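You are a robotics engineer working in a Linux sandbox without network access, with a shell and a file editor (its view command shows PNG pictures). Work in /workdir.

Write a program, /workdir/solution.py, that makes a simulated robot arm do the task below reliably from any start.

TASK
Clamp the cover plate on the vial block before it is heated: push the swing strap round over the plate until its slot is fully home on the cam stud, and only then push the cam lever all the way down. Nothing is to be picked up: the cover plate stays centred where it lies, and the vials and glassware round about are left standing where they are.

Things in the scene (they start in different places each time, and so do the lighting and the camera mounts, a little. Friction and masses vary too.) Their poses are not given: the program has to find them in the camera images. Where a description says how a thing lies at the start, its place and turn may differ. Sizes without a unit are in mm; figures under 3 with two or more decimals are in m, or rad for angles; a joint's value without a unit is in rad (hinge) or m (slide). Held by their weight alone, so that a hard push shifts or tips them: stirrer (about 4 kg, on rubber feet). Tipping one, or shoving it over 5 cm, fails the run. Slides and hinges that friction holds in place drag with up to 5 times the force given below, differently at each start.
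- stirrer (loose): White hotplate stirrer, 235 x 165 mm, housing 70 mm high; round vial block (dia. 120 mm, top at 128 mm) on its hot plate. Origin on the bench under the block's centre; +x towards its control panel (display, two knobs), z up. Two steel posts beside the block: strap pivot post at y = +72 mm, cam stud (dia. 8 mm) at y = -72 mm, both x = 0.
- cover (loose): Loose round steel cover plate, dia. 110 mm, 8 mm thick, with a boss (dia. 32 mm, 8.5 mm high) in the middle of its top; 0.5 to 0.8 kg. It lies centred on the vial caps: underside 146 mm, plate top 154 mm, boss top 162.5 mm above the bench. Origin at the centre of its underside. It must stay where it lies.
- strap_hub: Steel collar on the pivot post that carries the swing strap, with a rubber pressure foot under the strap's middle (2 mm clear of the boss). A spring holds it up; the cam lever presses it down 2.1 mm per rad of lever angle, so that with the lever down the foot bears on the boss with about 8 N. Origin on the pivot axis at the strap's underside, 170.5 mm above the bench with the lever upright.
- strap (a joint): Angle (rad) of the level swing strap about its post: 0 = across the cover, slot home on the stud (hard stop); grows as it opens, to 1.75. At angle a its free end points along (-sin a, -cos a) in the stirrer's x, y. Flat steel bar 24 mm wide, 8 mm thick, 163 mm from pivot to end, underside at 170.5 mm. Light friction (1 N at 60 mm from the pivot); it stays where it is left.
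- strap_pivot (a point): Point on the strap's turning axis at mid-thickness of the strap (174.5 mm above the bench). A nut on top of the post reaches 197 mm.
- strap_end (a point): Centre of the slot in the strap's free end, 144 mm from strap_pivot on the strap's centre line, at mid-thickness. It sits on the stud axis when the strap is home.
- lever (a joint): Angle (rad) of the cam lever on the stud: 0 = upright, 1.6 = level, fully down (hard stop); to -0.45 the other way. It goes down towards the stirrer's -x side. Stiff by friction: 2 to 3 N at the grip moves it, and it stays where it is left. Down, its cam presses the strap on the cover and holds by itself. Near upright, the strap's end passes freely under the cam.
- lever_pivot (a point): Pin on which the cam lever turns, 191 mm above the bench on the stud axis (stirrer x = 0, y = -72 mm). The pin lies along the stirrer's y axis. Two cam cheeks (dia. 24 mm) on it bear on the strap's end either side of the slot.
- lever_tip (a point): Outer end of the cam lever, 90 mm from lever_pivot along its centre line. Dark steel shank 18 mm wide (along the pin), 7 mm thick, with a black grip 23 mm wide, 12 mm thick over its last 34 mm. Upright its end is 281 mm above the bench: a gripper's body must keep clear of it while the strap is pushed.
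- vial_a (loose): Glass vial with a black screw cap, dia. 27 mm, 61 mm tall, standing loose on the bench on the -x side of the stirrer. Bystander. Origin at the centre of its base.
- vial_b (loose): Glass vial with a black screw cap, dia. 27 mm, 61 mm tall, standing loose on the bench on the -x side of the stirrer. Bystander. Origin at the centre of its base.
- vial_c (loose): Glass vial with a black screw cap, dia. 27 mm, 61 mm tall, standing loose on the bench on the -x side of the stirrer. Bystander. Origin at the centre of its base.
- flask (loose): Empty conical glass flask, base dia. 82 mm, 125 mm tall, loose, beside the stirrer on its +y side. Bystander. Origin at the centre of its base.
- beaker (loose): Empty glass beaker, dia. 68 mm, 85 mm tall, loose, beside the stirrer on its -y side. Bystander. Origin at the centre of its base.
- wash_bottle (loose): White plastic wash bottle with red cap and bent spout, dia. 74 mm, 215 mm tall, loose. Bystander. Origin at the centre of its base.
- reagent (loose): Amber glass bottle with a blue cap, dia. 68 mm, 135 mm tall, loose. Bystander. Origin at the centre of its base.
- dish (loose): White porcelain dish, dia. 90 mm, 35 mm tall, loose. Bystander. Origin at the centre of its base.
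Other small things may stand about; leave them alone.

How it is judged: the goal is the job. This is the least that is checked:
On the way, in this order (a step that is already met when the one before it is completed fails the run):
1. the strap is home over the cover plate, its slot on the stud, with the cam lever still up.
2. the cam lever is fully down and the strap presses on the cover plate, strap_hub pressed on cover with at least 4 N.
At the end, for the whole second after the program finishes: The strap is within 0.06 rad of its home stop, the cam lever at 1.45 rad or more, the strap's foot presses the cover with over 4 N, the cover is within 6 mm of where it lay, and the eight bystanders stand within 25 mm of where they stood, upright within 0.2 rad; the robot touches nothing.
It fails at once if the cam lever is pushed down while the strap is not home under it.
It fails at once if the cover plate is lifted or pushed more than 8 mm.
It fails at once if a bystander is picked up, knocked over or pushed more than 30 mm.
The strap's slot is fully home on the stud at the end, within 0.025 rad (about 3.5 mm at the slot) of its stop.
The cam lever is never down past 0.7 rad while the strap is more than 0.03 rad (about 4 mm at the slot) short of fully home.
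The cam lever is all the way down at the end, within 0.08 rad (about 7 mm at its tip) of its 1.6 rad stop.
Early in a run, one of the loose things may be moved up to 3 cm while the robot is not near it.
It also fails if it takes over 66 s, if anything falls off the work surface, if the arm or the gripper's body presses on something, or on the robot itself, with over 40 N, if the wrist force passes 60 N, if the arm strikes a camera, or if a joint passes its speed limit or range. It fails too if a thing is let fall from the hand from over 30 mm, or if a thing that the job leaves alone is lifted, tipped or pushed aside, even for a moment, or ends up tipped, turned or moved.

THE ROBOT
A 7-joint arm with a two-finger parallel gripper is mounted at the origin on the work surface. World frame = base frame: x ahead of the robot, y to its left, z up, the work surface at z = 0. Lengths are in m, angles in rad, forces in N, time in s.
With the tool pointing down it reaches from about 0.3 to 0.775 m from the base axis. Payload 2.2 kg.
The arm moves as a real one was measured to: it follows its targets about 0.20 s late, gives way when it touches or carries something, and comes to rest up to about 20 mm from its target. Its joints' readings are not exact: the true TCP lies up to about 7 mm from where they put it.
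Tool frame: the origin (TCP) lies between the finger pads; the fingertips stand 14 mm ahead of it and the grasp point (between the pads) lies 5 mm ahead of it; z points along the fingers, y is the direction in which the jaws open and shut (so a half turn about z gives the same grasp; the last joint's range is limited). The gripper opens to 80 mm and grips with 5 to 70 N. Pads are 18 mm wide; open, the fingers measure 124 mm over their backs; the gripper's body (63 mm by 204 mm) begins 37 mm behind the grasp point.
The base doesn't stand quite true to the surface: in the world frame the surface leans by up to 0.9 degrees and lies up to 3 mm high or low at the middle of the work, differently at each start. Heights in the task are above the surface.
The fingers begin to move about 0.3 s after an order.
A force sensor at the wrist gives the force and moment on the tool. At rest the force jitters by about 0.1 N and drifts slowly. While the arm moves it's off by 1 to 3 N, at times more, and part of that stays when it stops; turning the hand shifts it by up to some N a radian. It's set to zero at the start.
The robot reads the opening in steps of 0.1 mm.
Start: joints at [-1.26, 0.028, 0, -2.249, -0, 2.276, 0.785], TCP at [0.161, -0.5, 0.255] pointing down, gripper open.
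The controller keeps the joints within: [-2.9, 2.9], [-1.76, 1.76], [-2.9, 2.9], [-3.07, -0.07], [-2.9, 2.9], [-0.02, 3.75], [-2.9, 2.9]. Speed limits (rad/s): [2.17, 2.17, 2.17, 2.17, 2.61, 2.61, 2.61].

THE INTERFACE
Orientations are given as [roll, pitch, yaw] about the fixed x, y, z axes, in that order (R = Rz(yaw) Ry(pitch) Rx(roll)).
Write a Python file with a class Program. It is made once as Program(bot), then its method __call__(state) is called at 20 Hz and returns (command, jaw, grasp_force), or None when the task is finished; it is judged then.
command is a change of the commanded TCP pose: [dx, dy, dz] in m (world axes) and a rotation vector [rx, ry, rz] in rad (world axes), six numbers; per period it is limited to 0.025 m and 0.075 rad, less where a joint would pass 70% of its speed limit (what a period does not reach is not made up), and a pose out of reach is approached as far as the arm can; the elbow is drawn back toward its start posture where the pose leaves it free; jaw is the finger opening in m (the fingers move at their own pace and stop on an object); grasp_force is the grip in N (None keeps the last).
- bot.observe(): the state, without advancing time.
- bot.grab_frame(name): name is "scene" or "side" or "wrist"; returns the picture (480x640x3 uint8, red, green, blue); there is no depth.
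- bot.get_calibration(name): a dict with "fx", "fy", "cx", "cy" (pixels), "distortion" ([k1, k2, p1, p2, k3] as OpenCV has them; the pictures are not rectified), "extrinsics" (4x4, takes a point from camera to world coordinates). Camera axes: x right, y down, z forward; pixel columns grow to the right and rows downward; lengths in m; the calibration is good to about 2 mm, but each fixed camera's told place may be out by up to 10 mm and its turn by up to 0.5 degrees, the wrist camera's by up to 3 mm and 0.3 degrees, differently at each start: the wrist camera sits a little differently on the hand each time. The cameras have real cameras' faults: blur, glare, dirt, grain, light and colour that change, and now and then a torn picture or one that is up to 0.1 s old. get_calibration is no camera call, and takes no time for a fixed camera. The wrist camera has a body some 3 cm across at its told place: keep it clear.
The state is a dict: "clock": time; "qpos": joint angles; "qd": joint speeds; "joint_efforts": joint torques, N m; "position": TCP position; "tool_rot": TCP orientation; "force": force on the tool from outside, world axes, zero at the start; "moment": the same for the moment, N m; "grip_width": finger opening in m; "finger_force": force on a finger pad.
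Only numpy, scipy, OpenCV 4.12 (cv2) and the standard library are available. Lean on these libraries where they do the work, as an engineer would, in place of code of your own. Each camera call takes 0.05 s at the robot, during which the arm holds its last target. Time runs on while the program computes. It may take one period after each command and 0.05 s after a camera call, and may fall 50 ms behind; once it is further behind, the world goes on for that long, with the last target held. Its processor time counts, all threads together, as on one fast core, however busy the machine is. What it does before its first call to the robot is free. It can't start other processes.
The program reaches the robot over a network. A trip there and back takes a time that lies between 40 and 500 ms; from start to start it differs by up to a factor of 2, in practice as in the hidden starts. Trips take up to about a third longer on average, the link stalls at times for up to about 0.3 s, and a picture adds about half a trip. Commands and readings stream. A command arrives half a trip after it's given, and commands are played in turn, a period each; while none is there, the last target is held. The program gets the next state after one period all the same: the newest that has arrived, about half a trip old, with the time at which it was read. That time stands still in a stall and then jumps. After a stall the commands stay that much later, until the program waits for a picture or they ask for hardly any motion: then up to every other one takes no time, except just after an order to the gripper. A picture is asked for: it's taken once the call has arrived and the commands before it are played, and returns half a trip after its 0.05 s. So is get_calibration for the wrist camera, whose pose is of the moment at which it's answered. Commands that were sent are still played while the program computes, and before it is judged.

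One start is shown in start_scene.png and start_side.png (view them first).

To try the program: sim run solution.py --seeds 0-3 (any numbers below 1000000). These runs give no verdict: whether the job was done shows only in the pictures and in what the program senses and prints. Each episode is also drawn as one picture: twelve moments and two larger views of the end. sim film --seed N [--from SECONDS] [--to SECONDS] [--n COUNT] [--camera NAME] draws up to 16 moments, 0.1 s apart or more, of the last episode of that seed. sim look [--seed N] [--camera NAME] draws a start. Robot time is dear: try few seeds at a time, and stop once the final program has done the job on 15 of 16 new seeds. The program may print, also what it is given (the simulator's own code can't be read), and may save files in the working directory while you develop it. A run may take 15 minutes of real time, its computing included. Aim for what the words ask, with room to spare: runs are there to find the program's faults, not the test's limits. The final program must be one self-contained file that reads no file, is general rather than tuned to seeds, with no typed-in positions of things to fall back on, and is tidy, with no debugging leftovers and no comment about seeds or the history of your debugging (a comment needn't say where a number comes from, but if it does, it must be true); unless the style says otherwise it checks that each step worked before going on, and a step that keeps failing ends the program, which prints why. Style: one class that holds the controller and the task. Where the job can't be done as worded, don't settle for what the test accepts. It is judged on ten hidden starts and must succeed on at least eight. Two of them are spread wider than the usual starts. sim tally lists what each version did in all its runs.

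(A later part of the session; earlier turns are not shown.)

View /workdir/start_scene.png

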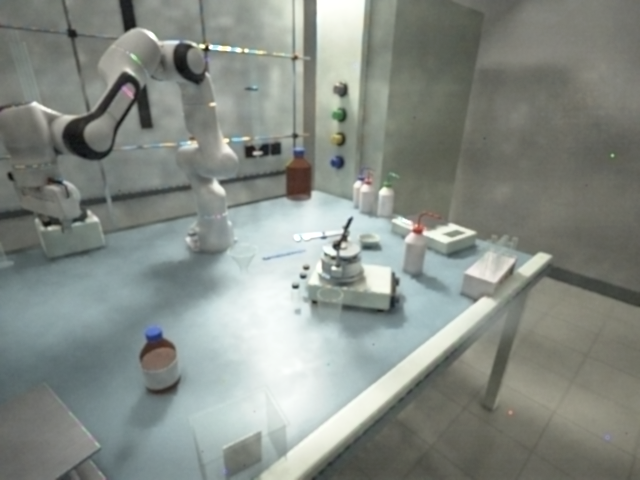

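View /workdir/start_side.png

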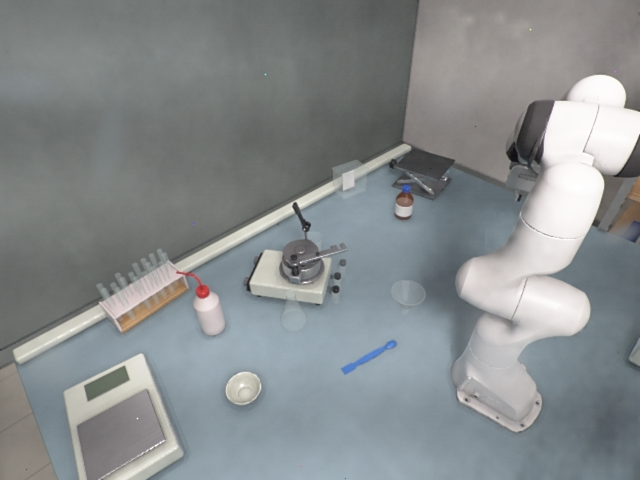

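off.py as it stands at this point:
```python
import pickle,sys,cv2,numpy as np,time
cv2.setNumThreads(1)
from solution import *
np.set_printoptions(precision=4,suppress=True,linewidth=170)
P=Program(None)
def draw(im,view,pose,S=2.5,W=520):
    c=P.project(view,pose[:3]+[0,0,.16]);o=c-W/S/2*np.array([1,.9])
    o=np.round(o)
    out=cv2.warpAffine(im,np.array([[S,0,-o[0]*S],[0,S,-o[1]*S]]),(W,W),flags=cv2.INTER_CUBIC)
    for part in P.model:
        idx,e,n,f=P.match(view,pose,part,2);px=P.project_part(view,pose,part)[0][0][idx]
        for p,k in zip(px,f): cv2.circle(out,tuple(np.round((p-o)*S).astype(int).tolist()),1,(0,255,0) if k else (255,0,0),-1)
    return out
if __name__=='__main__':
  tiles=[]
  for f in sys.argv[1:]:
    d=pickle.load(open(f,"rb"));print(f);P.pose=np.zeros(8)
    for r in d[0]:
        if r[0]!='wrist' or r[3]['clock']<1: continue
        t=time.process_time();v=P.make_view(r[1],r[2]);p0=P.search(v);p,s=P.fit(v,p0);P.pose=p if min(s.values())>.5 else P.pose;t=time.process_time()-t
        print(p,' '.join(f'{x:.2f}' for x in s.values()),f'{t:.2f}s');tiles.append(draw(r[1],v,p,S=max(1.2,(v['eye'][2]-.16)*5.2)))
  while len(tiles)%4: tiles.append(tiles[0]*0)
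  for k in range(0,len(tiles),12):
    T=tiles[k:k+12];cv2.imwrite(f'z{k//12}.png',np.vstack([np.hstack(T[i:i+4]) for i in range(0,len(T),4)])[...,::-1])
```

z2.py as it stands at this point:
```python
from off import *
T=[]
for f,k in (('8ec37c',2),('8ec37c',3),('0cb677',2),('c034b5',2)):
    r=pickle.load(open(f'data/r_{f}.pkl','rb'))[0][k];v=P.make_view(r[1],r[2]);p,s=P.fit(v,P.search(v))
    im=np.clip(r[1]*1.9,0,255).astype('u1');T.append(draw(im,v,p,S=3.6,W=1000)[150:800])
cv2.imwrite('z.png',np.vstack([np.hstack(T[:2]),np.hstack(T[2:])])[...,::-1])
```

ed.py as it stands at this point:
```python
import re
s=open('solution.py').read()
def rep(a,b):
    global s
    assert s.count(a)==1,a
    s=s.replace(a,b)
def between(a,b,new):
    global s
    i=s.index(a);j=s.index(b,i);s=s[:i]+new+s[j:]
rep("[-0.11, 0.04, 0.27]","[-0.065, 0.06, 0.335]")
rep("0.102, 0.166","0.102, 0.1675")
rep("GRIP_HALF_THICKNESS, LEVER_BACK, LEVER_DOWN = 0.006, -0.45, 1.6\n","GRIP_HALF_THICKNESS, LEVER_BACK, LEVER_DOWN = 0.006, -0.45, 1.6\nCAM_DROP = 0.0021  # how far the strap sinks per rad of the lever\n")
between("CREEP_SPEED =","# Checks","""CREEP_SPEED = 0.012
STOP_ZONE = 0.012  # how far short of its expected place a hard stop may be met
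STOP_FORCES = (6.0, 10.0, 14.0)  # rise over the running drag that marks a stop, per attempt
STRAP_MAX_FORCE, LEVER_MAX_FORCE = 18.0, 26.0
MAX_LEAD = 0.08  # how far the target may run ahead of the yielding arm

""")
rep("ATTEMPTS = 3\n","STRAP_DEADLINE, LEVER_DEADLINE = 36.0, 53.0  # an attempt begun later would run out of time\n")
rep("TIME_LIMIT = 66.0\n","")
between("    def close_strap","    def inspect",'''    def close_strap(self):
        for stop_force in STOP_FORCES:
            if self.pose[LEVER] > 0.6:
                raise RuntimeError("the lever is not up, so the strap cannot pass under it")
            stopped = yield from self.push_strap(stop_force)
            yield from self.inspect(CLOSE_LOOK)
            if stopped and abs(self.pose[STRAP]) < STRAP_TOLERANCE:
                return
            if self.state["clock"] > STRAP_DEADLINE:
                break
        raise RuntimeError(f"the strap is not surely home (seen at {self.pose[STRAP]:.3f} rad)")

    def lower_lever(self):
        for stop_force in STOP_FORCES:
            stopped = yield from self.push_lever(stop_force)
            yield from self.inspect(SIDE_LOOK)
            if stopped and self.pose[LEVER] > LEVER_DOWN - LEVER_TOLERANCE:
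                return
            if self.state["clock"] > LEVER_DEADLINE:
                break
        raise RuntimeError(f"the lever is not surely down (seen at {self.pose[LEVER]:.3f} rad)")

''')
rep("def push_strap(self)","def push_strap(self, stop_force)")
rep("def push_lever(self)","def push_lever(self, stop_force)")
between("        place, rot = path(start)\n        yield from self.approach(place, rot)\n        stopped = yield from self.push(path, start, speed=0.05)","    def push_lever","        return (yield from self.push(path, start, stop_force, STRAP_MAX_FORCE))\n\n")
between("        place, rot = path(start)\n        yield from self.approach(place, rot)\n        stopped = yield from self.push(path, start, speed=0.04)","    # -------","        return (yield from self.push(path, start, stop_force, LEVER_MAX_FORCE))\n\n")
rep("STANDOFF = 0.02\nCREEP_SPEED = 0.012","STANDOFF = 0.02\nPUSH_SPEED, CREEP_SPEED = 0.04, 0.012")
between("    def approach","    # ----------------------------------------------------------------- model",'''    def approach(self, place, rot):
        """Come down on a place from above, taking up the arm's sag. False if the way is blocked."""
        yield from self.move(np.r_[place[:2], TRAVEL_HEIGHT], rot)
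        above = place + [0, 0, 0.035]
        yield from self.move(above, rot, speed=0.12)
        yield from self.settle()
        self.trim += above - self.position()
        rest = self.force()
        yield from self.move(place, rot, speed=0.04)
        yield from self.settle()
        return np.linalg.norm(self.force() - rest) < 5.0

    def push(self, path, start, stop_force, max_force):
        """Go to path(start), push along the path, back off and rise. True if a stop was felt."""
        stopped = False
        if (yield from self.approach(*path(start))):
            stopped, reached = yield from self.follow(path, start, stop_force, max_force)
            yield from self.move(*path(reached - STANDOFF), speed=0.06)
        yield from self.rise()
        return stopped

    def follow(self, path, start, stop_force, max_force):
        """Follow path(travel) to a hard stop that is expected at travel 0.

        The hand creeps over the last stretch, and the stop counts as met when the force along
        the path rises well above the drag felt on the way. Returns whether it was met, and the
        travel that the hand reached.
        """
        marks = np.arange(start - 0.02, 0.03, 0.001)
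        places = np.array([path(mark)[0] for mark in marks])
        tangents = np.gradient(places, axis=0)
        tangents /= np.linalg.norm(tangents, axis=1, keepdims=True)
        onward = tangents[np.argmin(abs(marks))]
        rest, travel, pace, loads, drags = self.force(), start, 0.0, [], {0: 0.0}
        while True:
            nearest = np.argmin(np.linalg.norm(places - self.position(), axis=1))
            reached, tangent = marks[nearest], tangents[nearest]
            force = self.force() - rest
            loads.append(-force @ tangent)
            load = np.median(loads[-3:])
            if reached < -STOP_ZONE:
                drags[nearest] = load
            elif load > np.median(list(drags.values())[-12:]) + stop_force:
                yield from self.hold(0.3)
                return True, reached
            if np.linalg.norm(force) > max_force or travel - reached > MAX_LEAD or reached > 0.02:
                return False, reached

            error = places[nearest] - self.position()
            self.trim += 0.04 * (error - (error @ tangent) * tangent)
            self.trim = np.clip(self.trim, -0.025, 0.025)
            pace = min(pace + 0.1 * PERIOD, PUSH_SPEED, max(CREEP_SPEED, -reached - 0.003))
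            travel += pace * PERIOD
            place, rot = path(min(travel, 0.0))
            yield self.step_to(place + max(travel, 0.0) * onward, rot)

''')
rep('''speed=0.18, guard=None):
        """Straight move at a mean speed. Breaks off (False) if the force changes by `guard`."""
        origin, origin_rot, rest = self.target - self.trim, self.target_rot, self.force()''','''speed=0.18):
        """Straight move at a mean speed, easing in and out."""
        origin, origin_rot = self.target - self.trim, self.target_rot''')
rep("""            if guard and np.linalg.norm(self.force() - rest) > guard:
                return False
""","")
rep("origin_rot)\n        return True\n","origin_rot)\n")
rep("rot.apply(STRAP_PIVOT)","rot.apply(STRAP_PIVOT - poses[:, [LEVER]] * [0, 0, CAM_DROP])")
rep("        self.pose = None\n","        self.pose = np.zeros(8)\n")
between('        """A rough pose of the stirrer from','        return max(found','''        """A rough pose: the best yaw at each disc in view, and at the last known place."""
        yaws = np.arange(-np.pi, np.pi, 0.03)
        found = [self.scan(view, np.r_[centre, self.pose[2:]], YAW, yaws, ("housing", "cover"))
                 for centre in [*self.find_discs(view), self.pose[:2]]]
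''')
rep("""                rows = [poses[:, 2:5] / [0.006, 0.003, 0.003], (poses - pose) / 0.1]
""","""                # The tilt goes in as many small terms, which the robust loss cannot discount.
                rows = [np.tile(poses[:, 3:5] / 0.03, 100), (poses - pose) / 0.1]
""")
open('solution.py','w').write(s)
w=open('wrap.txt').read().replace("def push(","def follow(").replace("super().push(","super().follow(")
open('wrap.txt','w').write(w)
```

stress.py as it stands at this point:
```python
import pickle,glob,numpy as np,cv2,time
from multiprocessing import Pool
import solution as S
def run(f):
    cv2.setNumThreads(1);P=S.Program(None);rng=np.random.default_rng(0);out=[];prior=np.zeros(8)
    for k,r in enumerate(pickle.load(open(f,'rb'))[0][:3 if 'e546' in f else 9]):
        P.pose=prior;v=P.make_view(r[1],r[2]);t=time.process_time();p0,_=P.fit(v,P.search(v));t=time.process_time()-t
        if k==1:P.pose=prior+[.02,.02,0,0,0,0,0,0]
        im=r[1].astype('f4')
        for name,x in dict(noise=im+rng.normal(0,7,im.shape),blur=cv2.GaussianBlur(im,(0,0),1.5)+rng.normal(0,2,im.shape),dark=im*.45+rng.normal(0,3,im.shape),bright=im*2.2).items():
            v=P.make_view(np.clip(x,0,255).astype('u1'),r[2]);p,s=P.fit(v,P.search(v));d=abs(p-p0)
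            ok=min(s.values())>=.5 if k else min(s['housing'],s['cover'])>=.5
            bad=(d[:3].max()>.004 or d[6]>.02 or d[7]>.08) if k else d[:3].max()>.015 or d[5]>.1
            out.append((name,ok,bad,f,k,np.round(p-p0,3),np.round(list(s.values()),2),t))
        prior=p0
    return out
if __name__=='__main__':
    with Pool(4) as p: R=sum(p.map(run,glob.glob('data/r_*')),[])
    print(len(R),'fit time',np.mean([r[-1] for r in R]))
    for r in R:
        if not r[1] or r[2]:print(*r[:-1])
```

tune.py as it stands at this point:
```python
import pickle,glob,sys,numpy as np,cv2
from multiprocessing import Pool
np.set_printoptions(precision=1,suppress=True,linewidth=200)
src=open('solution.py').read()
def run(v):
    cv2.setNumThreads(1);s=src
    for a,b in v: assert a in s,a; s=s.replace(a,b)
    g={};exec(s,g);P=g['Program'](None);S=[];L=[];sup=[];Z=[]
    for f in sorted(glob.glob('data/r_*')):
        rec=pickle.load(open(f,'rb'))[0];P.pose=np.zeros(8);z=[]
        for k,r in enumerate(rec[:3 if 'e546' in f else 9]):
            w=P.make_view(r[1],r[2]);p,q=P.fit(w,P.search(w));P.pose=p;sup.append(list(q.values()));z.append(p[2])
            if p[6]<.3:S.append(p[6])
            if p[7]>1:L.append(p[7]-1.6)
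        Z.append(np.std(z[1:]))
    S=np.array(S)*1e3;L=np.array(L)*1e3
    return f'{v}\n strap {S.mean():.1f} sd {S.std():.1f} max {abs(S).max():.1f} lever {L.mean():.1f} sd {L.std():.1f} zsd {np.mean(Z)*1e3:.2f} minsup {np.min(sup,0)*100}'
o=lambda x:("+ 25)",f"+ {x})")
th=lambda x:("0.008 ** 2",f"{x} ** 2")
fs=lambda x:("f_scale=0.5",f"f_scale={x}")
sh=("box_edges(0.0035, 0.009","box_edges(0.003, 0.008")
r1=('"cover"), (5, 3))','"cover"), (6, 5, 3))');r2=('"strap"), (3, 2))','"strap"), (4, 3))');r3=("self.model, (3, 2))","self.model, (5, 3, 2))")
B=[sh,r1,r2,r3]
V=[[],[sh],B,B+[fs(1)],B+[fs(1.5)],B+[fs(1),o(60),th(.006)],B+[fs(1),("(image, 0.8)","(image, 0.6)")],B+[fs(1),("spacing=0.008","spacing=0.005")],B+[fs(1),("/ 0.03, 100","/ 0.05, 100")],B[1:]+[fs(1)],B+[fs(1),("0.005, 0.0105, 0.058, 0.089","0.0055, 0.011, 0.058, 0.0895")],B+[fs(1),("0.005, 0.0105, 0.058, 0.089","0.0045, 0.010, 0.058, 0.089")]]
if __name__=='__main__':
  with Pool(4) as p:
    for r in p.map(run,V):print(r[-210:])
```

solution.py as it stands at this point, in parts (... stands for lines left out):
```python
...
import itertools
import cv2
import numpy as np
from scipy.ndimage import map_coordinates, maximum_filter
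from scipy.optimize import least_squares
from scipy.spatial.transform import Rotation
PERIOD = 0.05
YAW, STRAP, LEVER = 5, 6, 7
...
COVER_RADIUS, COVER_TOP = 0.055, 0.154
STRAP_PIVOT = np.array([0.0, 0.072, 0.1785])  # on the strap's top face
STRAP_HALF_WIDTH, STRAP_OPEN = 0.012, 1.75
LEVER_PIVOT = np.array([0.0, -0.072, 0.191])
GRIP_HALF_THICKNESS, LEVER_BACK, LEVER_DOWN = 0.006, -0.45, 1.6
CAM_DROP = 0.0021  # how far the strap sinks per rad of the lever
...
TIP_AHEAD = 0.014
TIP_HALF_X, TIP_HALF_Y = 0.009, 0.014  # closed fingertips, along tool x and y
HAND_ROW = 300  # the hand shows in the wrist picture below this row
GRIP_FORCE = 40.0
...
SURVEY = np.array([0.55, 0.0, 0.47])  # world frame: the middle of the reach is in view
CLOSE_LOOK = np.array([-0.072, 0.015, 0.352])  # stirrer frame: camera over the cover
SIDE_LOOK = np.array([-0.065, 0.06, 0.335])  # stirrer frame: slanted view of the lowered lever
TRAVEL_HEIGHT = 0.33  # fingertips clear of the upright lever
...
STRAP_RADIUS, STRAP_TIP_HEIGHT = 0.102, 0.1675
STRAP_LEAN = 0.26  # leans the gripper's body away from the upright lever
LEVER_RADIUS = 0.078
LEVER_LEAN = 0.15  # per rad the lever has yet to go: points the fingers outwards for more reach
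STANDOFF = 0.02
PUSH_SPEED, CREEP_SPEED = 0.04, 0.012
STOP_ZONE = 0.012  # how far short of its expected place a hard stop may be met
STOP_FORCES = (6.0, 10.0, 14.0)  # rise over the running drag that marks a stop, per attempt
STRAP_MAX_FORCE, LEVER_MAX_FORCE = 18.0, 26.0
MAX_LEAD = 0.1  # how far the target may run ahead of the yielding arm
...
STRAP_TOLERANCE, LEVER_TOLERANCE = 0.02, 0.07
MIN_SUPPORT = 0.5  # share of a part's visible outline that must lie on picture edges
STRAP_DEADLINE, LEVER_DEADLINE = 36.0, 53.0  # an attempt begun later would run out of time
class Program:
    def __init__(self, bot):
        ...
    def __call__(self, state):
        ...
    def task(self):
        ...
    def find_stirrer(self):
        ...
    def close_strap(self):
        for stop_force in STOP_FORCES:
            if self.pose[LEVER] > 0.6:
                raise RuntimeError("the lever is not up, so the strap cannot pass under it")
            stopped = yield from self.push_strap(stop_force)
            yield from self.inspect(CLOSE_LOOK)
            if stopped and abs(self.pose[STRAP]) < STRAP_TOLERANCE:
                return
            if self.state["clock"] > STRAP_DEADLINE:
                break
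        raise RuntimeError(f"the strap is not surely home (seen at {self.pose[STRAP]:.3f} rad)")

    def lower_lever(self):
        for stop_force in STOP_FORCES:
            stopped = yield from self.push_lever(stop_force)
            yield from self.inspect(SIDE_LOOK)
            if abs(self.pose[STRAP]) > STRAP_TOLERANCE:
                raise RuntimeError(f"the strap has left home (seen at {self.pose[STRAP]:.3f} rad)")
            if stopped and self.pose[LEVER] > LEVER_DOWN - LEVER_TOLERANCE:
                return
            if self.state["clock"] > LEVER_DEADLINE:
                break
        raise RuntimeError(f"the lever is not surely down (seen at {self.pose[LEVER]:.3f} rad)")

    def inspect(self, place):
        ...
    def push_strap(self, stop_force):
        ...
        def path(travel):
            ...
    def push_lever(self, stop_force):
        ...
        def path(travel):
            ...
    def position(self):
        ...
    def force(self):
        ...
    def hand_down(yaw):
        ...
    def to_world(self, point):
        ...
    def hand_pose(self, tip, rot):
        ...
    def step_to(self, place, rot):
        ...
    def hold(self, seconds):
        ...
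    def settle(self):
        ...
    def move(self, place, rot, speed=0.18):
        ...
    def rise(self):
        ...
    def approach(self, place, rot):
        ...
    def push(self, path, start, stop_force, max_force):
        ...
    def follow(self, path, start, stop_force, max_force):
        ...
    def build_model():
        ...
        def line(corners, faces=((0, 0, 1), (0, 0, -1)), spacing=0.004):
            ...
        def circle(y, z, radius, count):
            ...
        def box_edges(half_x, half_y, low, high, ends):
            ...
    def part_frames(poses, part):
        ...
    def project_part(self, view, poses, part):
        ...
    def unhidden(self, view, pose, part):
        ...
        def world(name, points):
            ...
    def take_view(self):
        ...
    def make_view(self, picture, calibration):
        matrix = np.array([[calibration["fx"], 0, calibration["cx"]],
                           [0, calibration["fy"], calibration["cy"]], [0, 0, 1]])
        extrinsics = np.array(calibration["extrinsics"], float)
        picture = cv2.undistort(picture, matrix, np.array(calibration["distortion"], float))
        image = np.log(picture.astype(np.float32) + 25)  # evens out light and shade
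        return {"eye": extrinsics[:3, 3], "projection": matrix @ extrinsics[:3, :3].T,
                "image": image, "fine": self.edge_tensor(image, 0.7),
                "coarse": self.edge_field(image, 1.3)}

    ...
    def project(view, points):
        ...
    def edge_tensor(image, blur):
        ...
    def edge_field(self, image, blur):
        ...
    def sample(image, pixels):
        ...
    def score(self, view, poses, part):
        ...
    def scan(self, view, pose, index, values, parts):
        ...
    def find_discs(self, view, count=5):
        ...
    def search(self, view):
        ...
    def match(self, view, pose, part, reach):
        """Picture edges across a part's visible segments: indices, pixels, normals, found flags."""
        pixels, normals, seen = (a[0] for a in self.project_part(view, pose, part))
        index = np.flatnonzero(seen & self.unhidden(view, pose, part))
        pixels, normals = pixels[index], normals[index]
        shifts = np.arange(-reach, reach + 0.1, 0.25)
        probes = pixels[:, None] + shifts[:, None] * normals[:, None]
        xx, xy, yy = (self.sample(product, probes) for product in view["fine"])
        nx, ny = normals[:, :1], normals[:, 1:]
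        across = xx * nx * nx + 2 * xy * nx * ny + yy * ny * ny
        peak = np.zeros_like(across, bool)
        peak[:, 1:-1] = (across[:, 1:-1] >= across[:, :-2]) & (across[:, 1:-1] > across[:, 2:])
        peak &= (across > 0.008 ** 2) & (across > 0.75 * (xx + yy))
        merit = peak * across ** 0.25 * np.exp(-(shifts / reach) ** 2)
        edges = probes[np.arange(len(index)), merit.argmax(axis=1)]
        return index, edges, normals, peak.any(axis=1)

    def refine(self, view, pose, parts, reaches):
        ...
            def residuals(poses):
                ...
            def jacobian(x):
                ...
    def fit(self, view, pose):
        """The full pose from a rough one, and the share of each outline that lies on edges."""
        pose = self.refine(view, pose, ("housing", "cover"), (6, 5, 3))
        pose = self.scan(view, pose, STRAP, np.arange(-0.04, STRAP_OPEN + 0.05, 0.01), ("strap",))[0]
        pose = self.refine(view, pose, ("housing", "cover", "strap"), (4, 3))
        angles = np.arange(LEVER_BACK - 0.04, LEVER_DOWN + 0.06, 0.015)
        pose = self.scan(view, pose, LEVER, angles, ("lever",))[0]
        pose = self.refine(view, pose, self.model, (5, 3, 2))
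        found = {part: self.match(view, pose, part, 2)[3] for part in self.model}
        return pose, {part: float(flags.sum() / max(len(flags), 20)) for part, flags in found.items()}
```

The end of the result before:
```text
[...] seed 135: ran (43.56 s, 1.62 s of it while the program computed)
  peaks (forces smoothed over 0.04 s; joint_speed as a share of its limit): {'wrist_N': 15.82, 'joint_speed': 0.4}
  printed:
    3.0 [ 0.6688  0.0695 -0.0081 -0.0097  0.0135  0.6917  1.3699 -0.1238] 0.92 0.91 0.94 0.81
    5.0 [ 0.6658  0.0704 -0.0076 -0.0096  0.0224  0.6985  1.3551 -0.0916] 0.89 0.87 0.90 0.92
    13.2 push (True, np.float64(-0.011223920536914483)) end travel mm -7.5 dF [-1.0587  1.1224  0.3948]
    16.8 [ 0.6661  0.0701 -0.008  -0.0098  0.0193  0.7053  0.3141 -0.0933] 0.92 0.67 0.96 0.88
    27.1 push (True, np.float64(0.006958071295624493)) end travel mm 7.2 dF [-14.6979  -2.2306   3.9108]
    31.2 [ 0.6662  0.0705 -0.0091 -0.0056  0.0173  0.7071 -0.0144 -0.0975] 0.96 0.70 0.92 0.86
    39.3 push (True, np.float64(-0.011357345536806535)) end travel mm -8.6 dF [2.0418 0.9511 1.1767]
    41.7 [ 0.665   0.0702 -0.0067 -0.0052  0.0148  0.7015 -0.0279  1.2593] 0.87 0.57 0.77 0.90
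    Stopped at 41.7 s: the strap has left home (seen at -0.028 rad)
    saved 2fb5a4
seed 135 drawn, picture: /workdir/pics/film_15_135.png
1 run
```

```bash
cd /workdir; cat > z2.py <<'E'
from off import *
T=[]
for r in pickle.load(open(f'data/r_2fb5a4.pkl','rb'))[0][1:]:
    v=P.make_view(r[1],r[2]);p,s=P.fit(v,P.search(v));P.pose=p;print(p)
    im=np.clip(r[1]*1.4,0,255).astype('u1');T.append(draw(im,v,p,S=3.2,W=1000)[0:800])
cv2.imwrite('z.png',np.vstack([np.hstack(T[:2]),np.hstack(T[2:])])[...,::-1])
E
python3 z2.py
```

View /workdir/z.png

```text
[ 0.6697  0.0738 -0.0059 -0.0113 -0.0052  0.7059  1.36   -0.1138]
[ 0.6704  0.0741 -0.0061 -0.0108 -0.0093  0.709   0.3202 -0.1132]
[ 0.6695  0.0738 -0.0041 -0.0065 -0.0029  0.7107 -0.0064 -0.1069]
[ 0.6676  0.074  -0.0024 -0.0048 -0.0047  0.7083 -0.018   1.2951]
```

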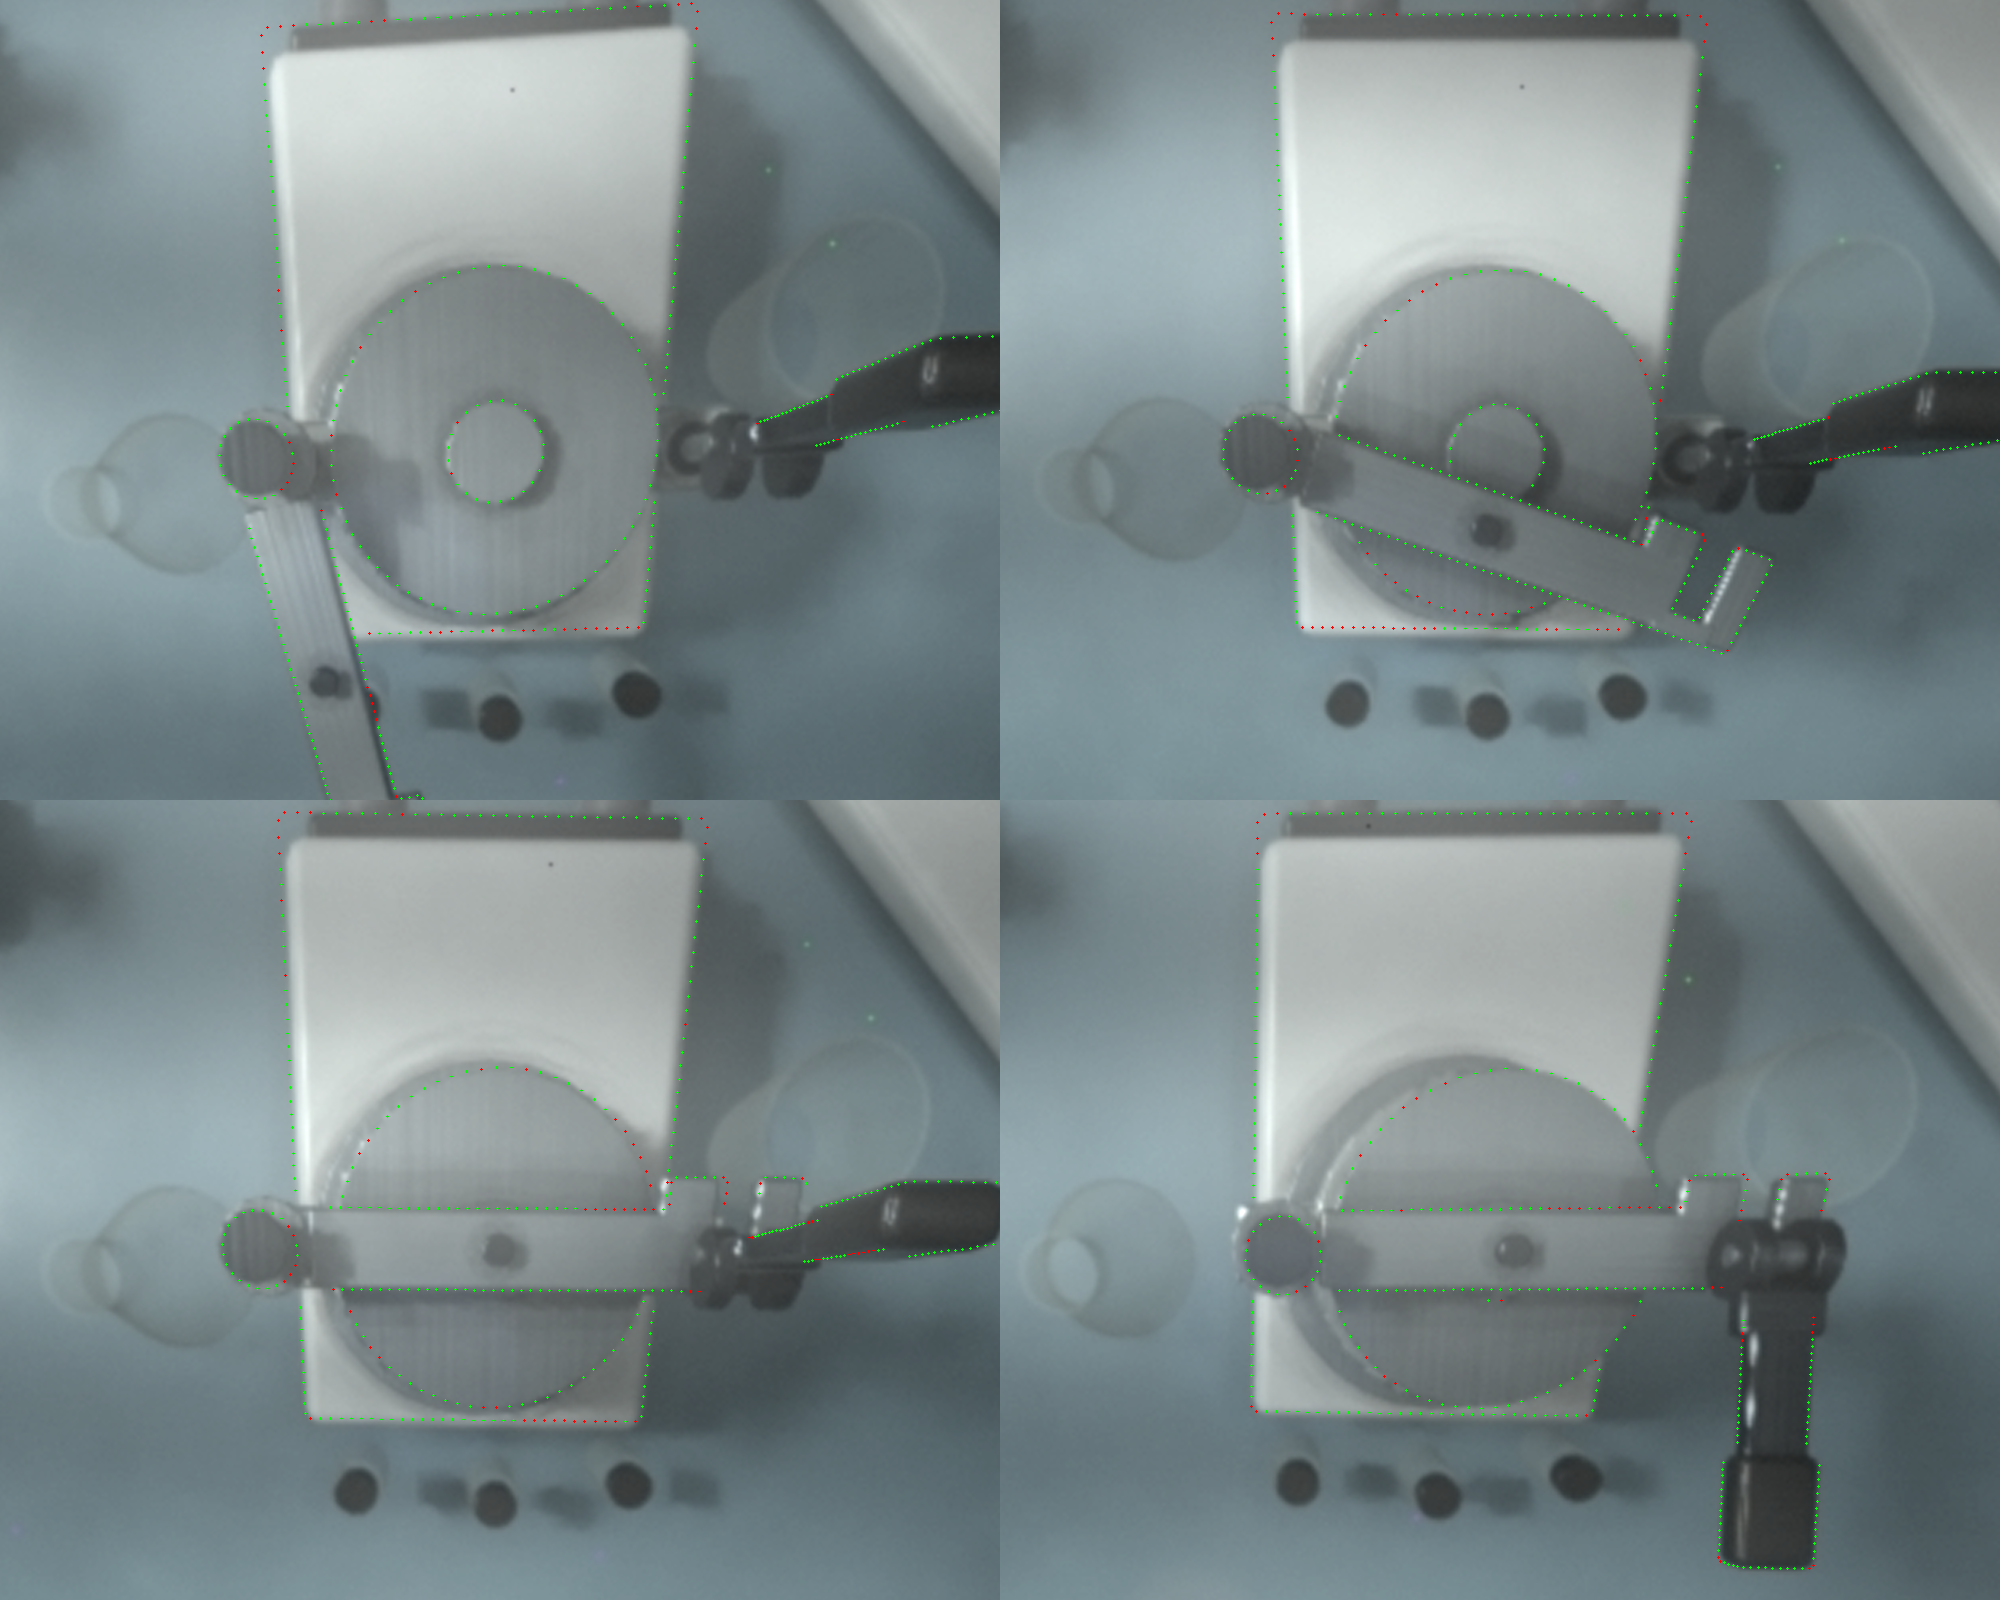

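```bash
cd /workdir; cat > ed5.py <<'E'
exec(open('ed.py').read().split('rep("[-0.11')[0])
rep("""        merit = peak""","""        if part == "housing":  # white, and its normals point inwards
            peak &= np.gradient(self.sample(view["grey"], probes), axis=1) > 0
        merit = peak""")
rep('''"image": image, "fine": self.edge_tensor(image, 0.7),
                "coarse": self.edge_field(image, 1.3)}''','''"image": image, "grey": cv2.GaussianBlur(image.mean(axis=2), (0, 0), 1.0),
                "fine": self.edge_tensor(image, 0.7), "coarse": self.edge_field(image, 1.3)}''')
rep("(6, 5, 3))","(8, 5, 3))")
rep("stopped and abs(self.pose[STRAP]) <","stopped and self.pose[STRAP] <")
rep("if abs(self.pose[STRAP]) >","if self.pose[STRAP] >")
open('solution.py','w').write(s)
s=open('tune.py').read()
i=s.index('fs=lambda');j=s.index('if __name__')
s=s[:i]+'''t=lambda x:("/ 0.03, 100",f"/ {x}, 100")
V=[[],[t(.02)],[t(.05)],[t(.1)],[("0.068) for","0.066) for")],[("0.068) for","0.070) for")],[("(155, -82), (155, 82)","(154, -82), (154, 82)")],[("(-80, -82), (155, -82), (155, 82), (-80, 82), (-80, -82)","(-79.5, -81.5), (154.5, -81.5), (154.5, 81.5), (-79.5, 81.5), (-79.5, -81.5)")]]
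'''+s[j:].replace("if p[7]>1:L","if p[7]>1.4:L")
s=s.replace("if p[7]>1:L","if p[7]>1.4:L").replace("if p[6]<.3:S","if p[6]<.2:S")
open('tune.py','w').write(s)
E
python3 ed5.py; python3 z2.py; python3 off.py data/r_2fb5a4.pkl; OMP_NUM_THREADS=1 python3 tune.py;OMP_NUM_THREADS=1 python3 stress.py
```

View /workdir/z.png

```text
[ 0.6658  0.0705 -0.0076 -0.0095  0.0224  0.6985  1.3551 -0.0915]
[ 0.6661  0.0701 -0.008  -0.0096  0.0194  0.7054  0.3146 -0.0931]
[ 0.6662  0.0704 -0.009  -0.0062  0.0174  0.7072 -0.0145 -0.0974]
[ 0.665   0.0702 -0.0067 -0.0053  0.0148  0.7015 -0.0279  1.2591]
data/r_2fb5a4.pkl
[ 0.6686  0.0688 -0.0094 -0.0115  0.0186  0.6963  1.3766 -0.113 ] 0.96 0.90 0.94 0.81 0.63s
[ 0.6657  0.0704 -0.0075 -0.0093  0.0228  0.6987  1.3549 -0.091 ] 0.89 0.88 0.90 0.93 0.62s
[ 0.6661  0.0701 -0.008  -0.0097  0.0193  0.7053  0.3144 -0.0932] 0.92 0.67 0.96 0.88 0.59s
[ 0.6662  0.0705 -0.0091 -0.0059  0.0174  0.7073 -0.0145 -0.0973] 0.95 0.71 0.92 0.87 0.57s
[ 0.665   0.0702 -0.0067 -0.0053  0.0148  0.7015 -0.028   1.2592] 0.87 0.57 0.77 0.90 0.59s
[]
 strap -4.1 sd 6.5 max 28.0 lever -18.3 sd 7.2 zsd 0.57 minsup [83.8 57.5 76.7 69.9]
[('/ 0.03, 100', '/ 0.02, 100')]
 strap -5.4 sd 7.9 max 32.0 lever -18.8 sd 8.5 zsd 0.57 minsup [79.4 55.2 77.7 67.5]
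[('/ 0.03, 100', '/ 0.05, 100')]
 strap -3.1 sd 5.5 max 23.5 lever -17.7 sd 6.1 zsd 0.57 minsup [83.8 66.3 78.6 68.7]
[('/ 0.03, 100', '/ 0.1, 100')]
 strap -2.7 sd 4.9 max 19.0 lever -17.5 sd 6.2 zsd 0.59 minsup [83.8 71.9 80.2 48.2]
[('0.068) for', '0.066) for')]
 strap -4.9 sd 5.8 max 25.2 lever -7.0 sd 5.5 zsd 0.50 minsup [83.8 68.6 80.6 68.7]
[('0.068) for', '0.070) for')]
 strap -4.0 sd 6.9 max 30.4 lever -32.2 sd 7.0 zsd 0.71 minsup [82.1 52.9 80.4 65.1]
[('(155, -82), (155, 82)', '(154, -82), (154, 82)')]
 strap -3.7 sd 5.9 max 23.5 lever -14.6 sd 6.2 zsd 0.61 minsup [83.8 61.6 82.3 69.9]
155, -82), (155, 82), (-80, 82), (-80, -82)', '(-79.5, -81.5), (154.5, -81.5), (154.5, 81.5), (-79.5, 81.5), (-79.5, -81.5)')]
 strap -4.8 sd 6.0 max 25.9 lever -8.1 sd 6.1 zsd 0.55 minsup [84.6 64.4 79.6 68.7]
204 fit time 0.37028522405882347
noise True True data/r_8ec37c.pkl 1 [-0.    -0.     0.    -0.     0.     0.001 -0.024  0.001] [0.96 0.81 0.75 0.89]
dark True True data/r_8ec37c.pkl 1 [-0.     0.    -0.     0.     0.     0.    -0.024  0.001] [0.95 0.8  0.8  0.94]
bright False False data/r_e54640.pkl 0 [-0.    -0.002 -0.003 -0.005 -0.002 -0.003 -1.128  0.016] [0.46 0.4  0.08 0.81]
bright False True data/r_e54640.pkl 1 [ 0.    -0.001 -0.001 -0.006 -0.001 -0.002 -0.065  0.004] [0.49 0.57 0.12 0.69]
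bright False False data/r_e54640.pkl 2 [-0.    -0.     0.001 -0.004  0.     0.     0.004  0.   ] [0.42 0.4  0.57 0.8 ]
blur False False data/r_2fb5a4.pkl 2 [ 0.     0.    -0.001  0.005 -0.003 -0.    -0.    -0.01 ] [0.94 0.38 0.87 0.86]
blur False False data/r_2fb5a4.pkl 3 [-0.     0.    -0.     0.002 -0.003  0.001 -0.005 -0.011] [0.93 0.42 0.83 0.88]
```

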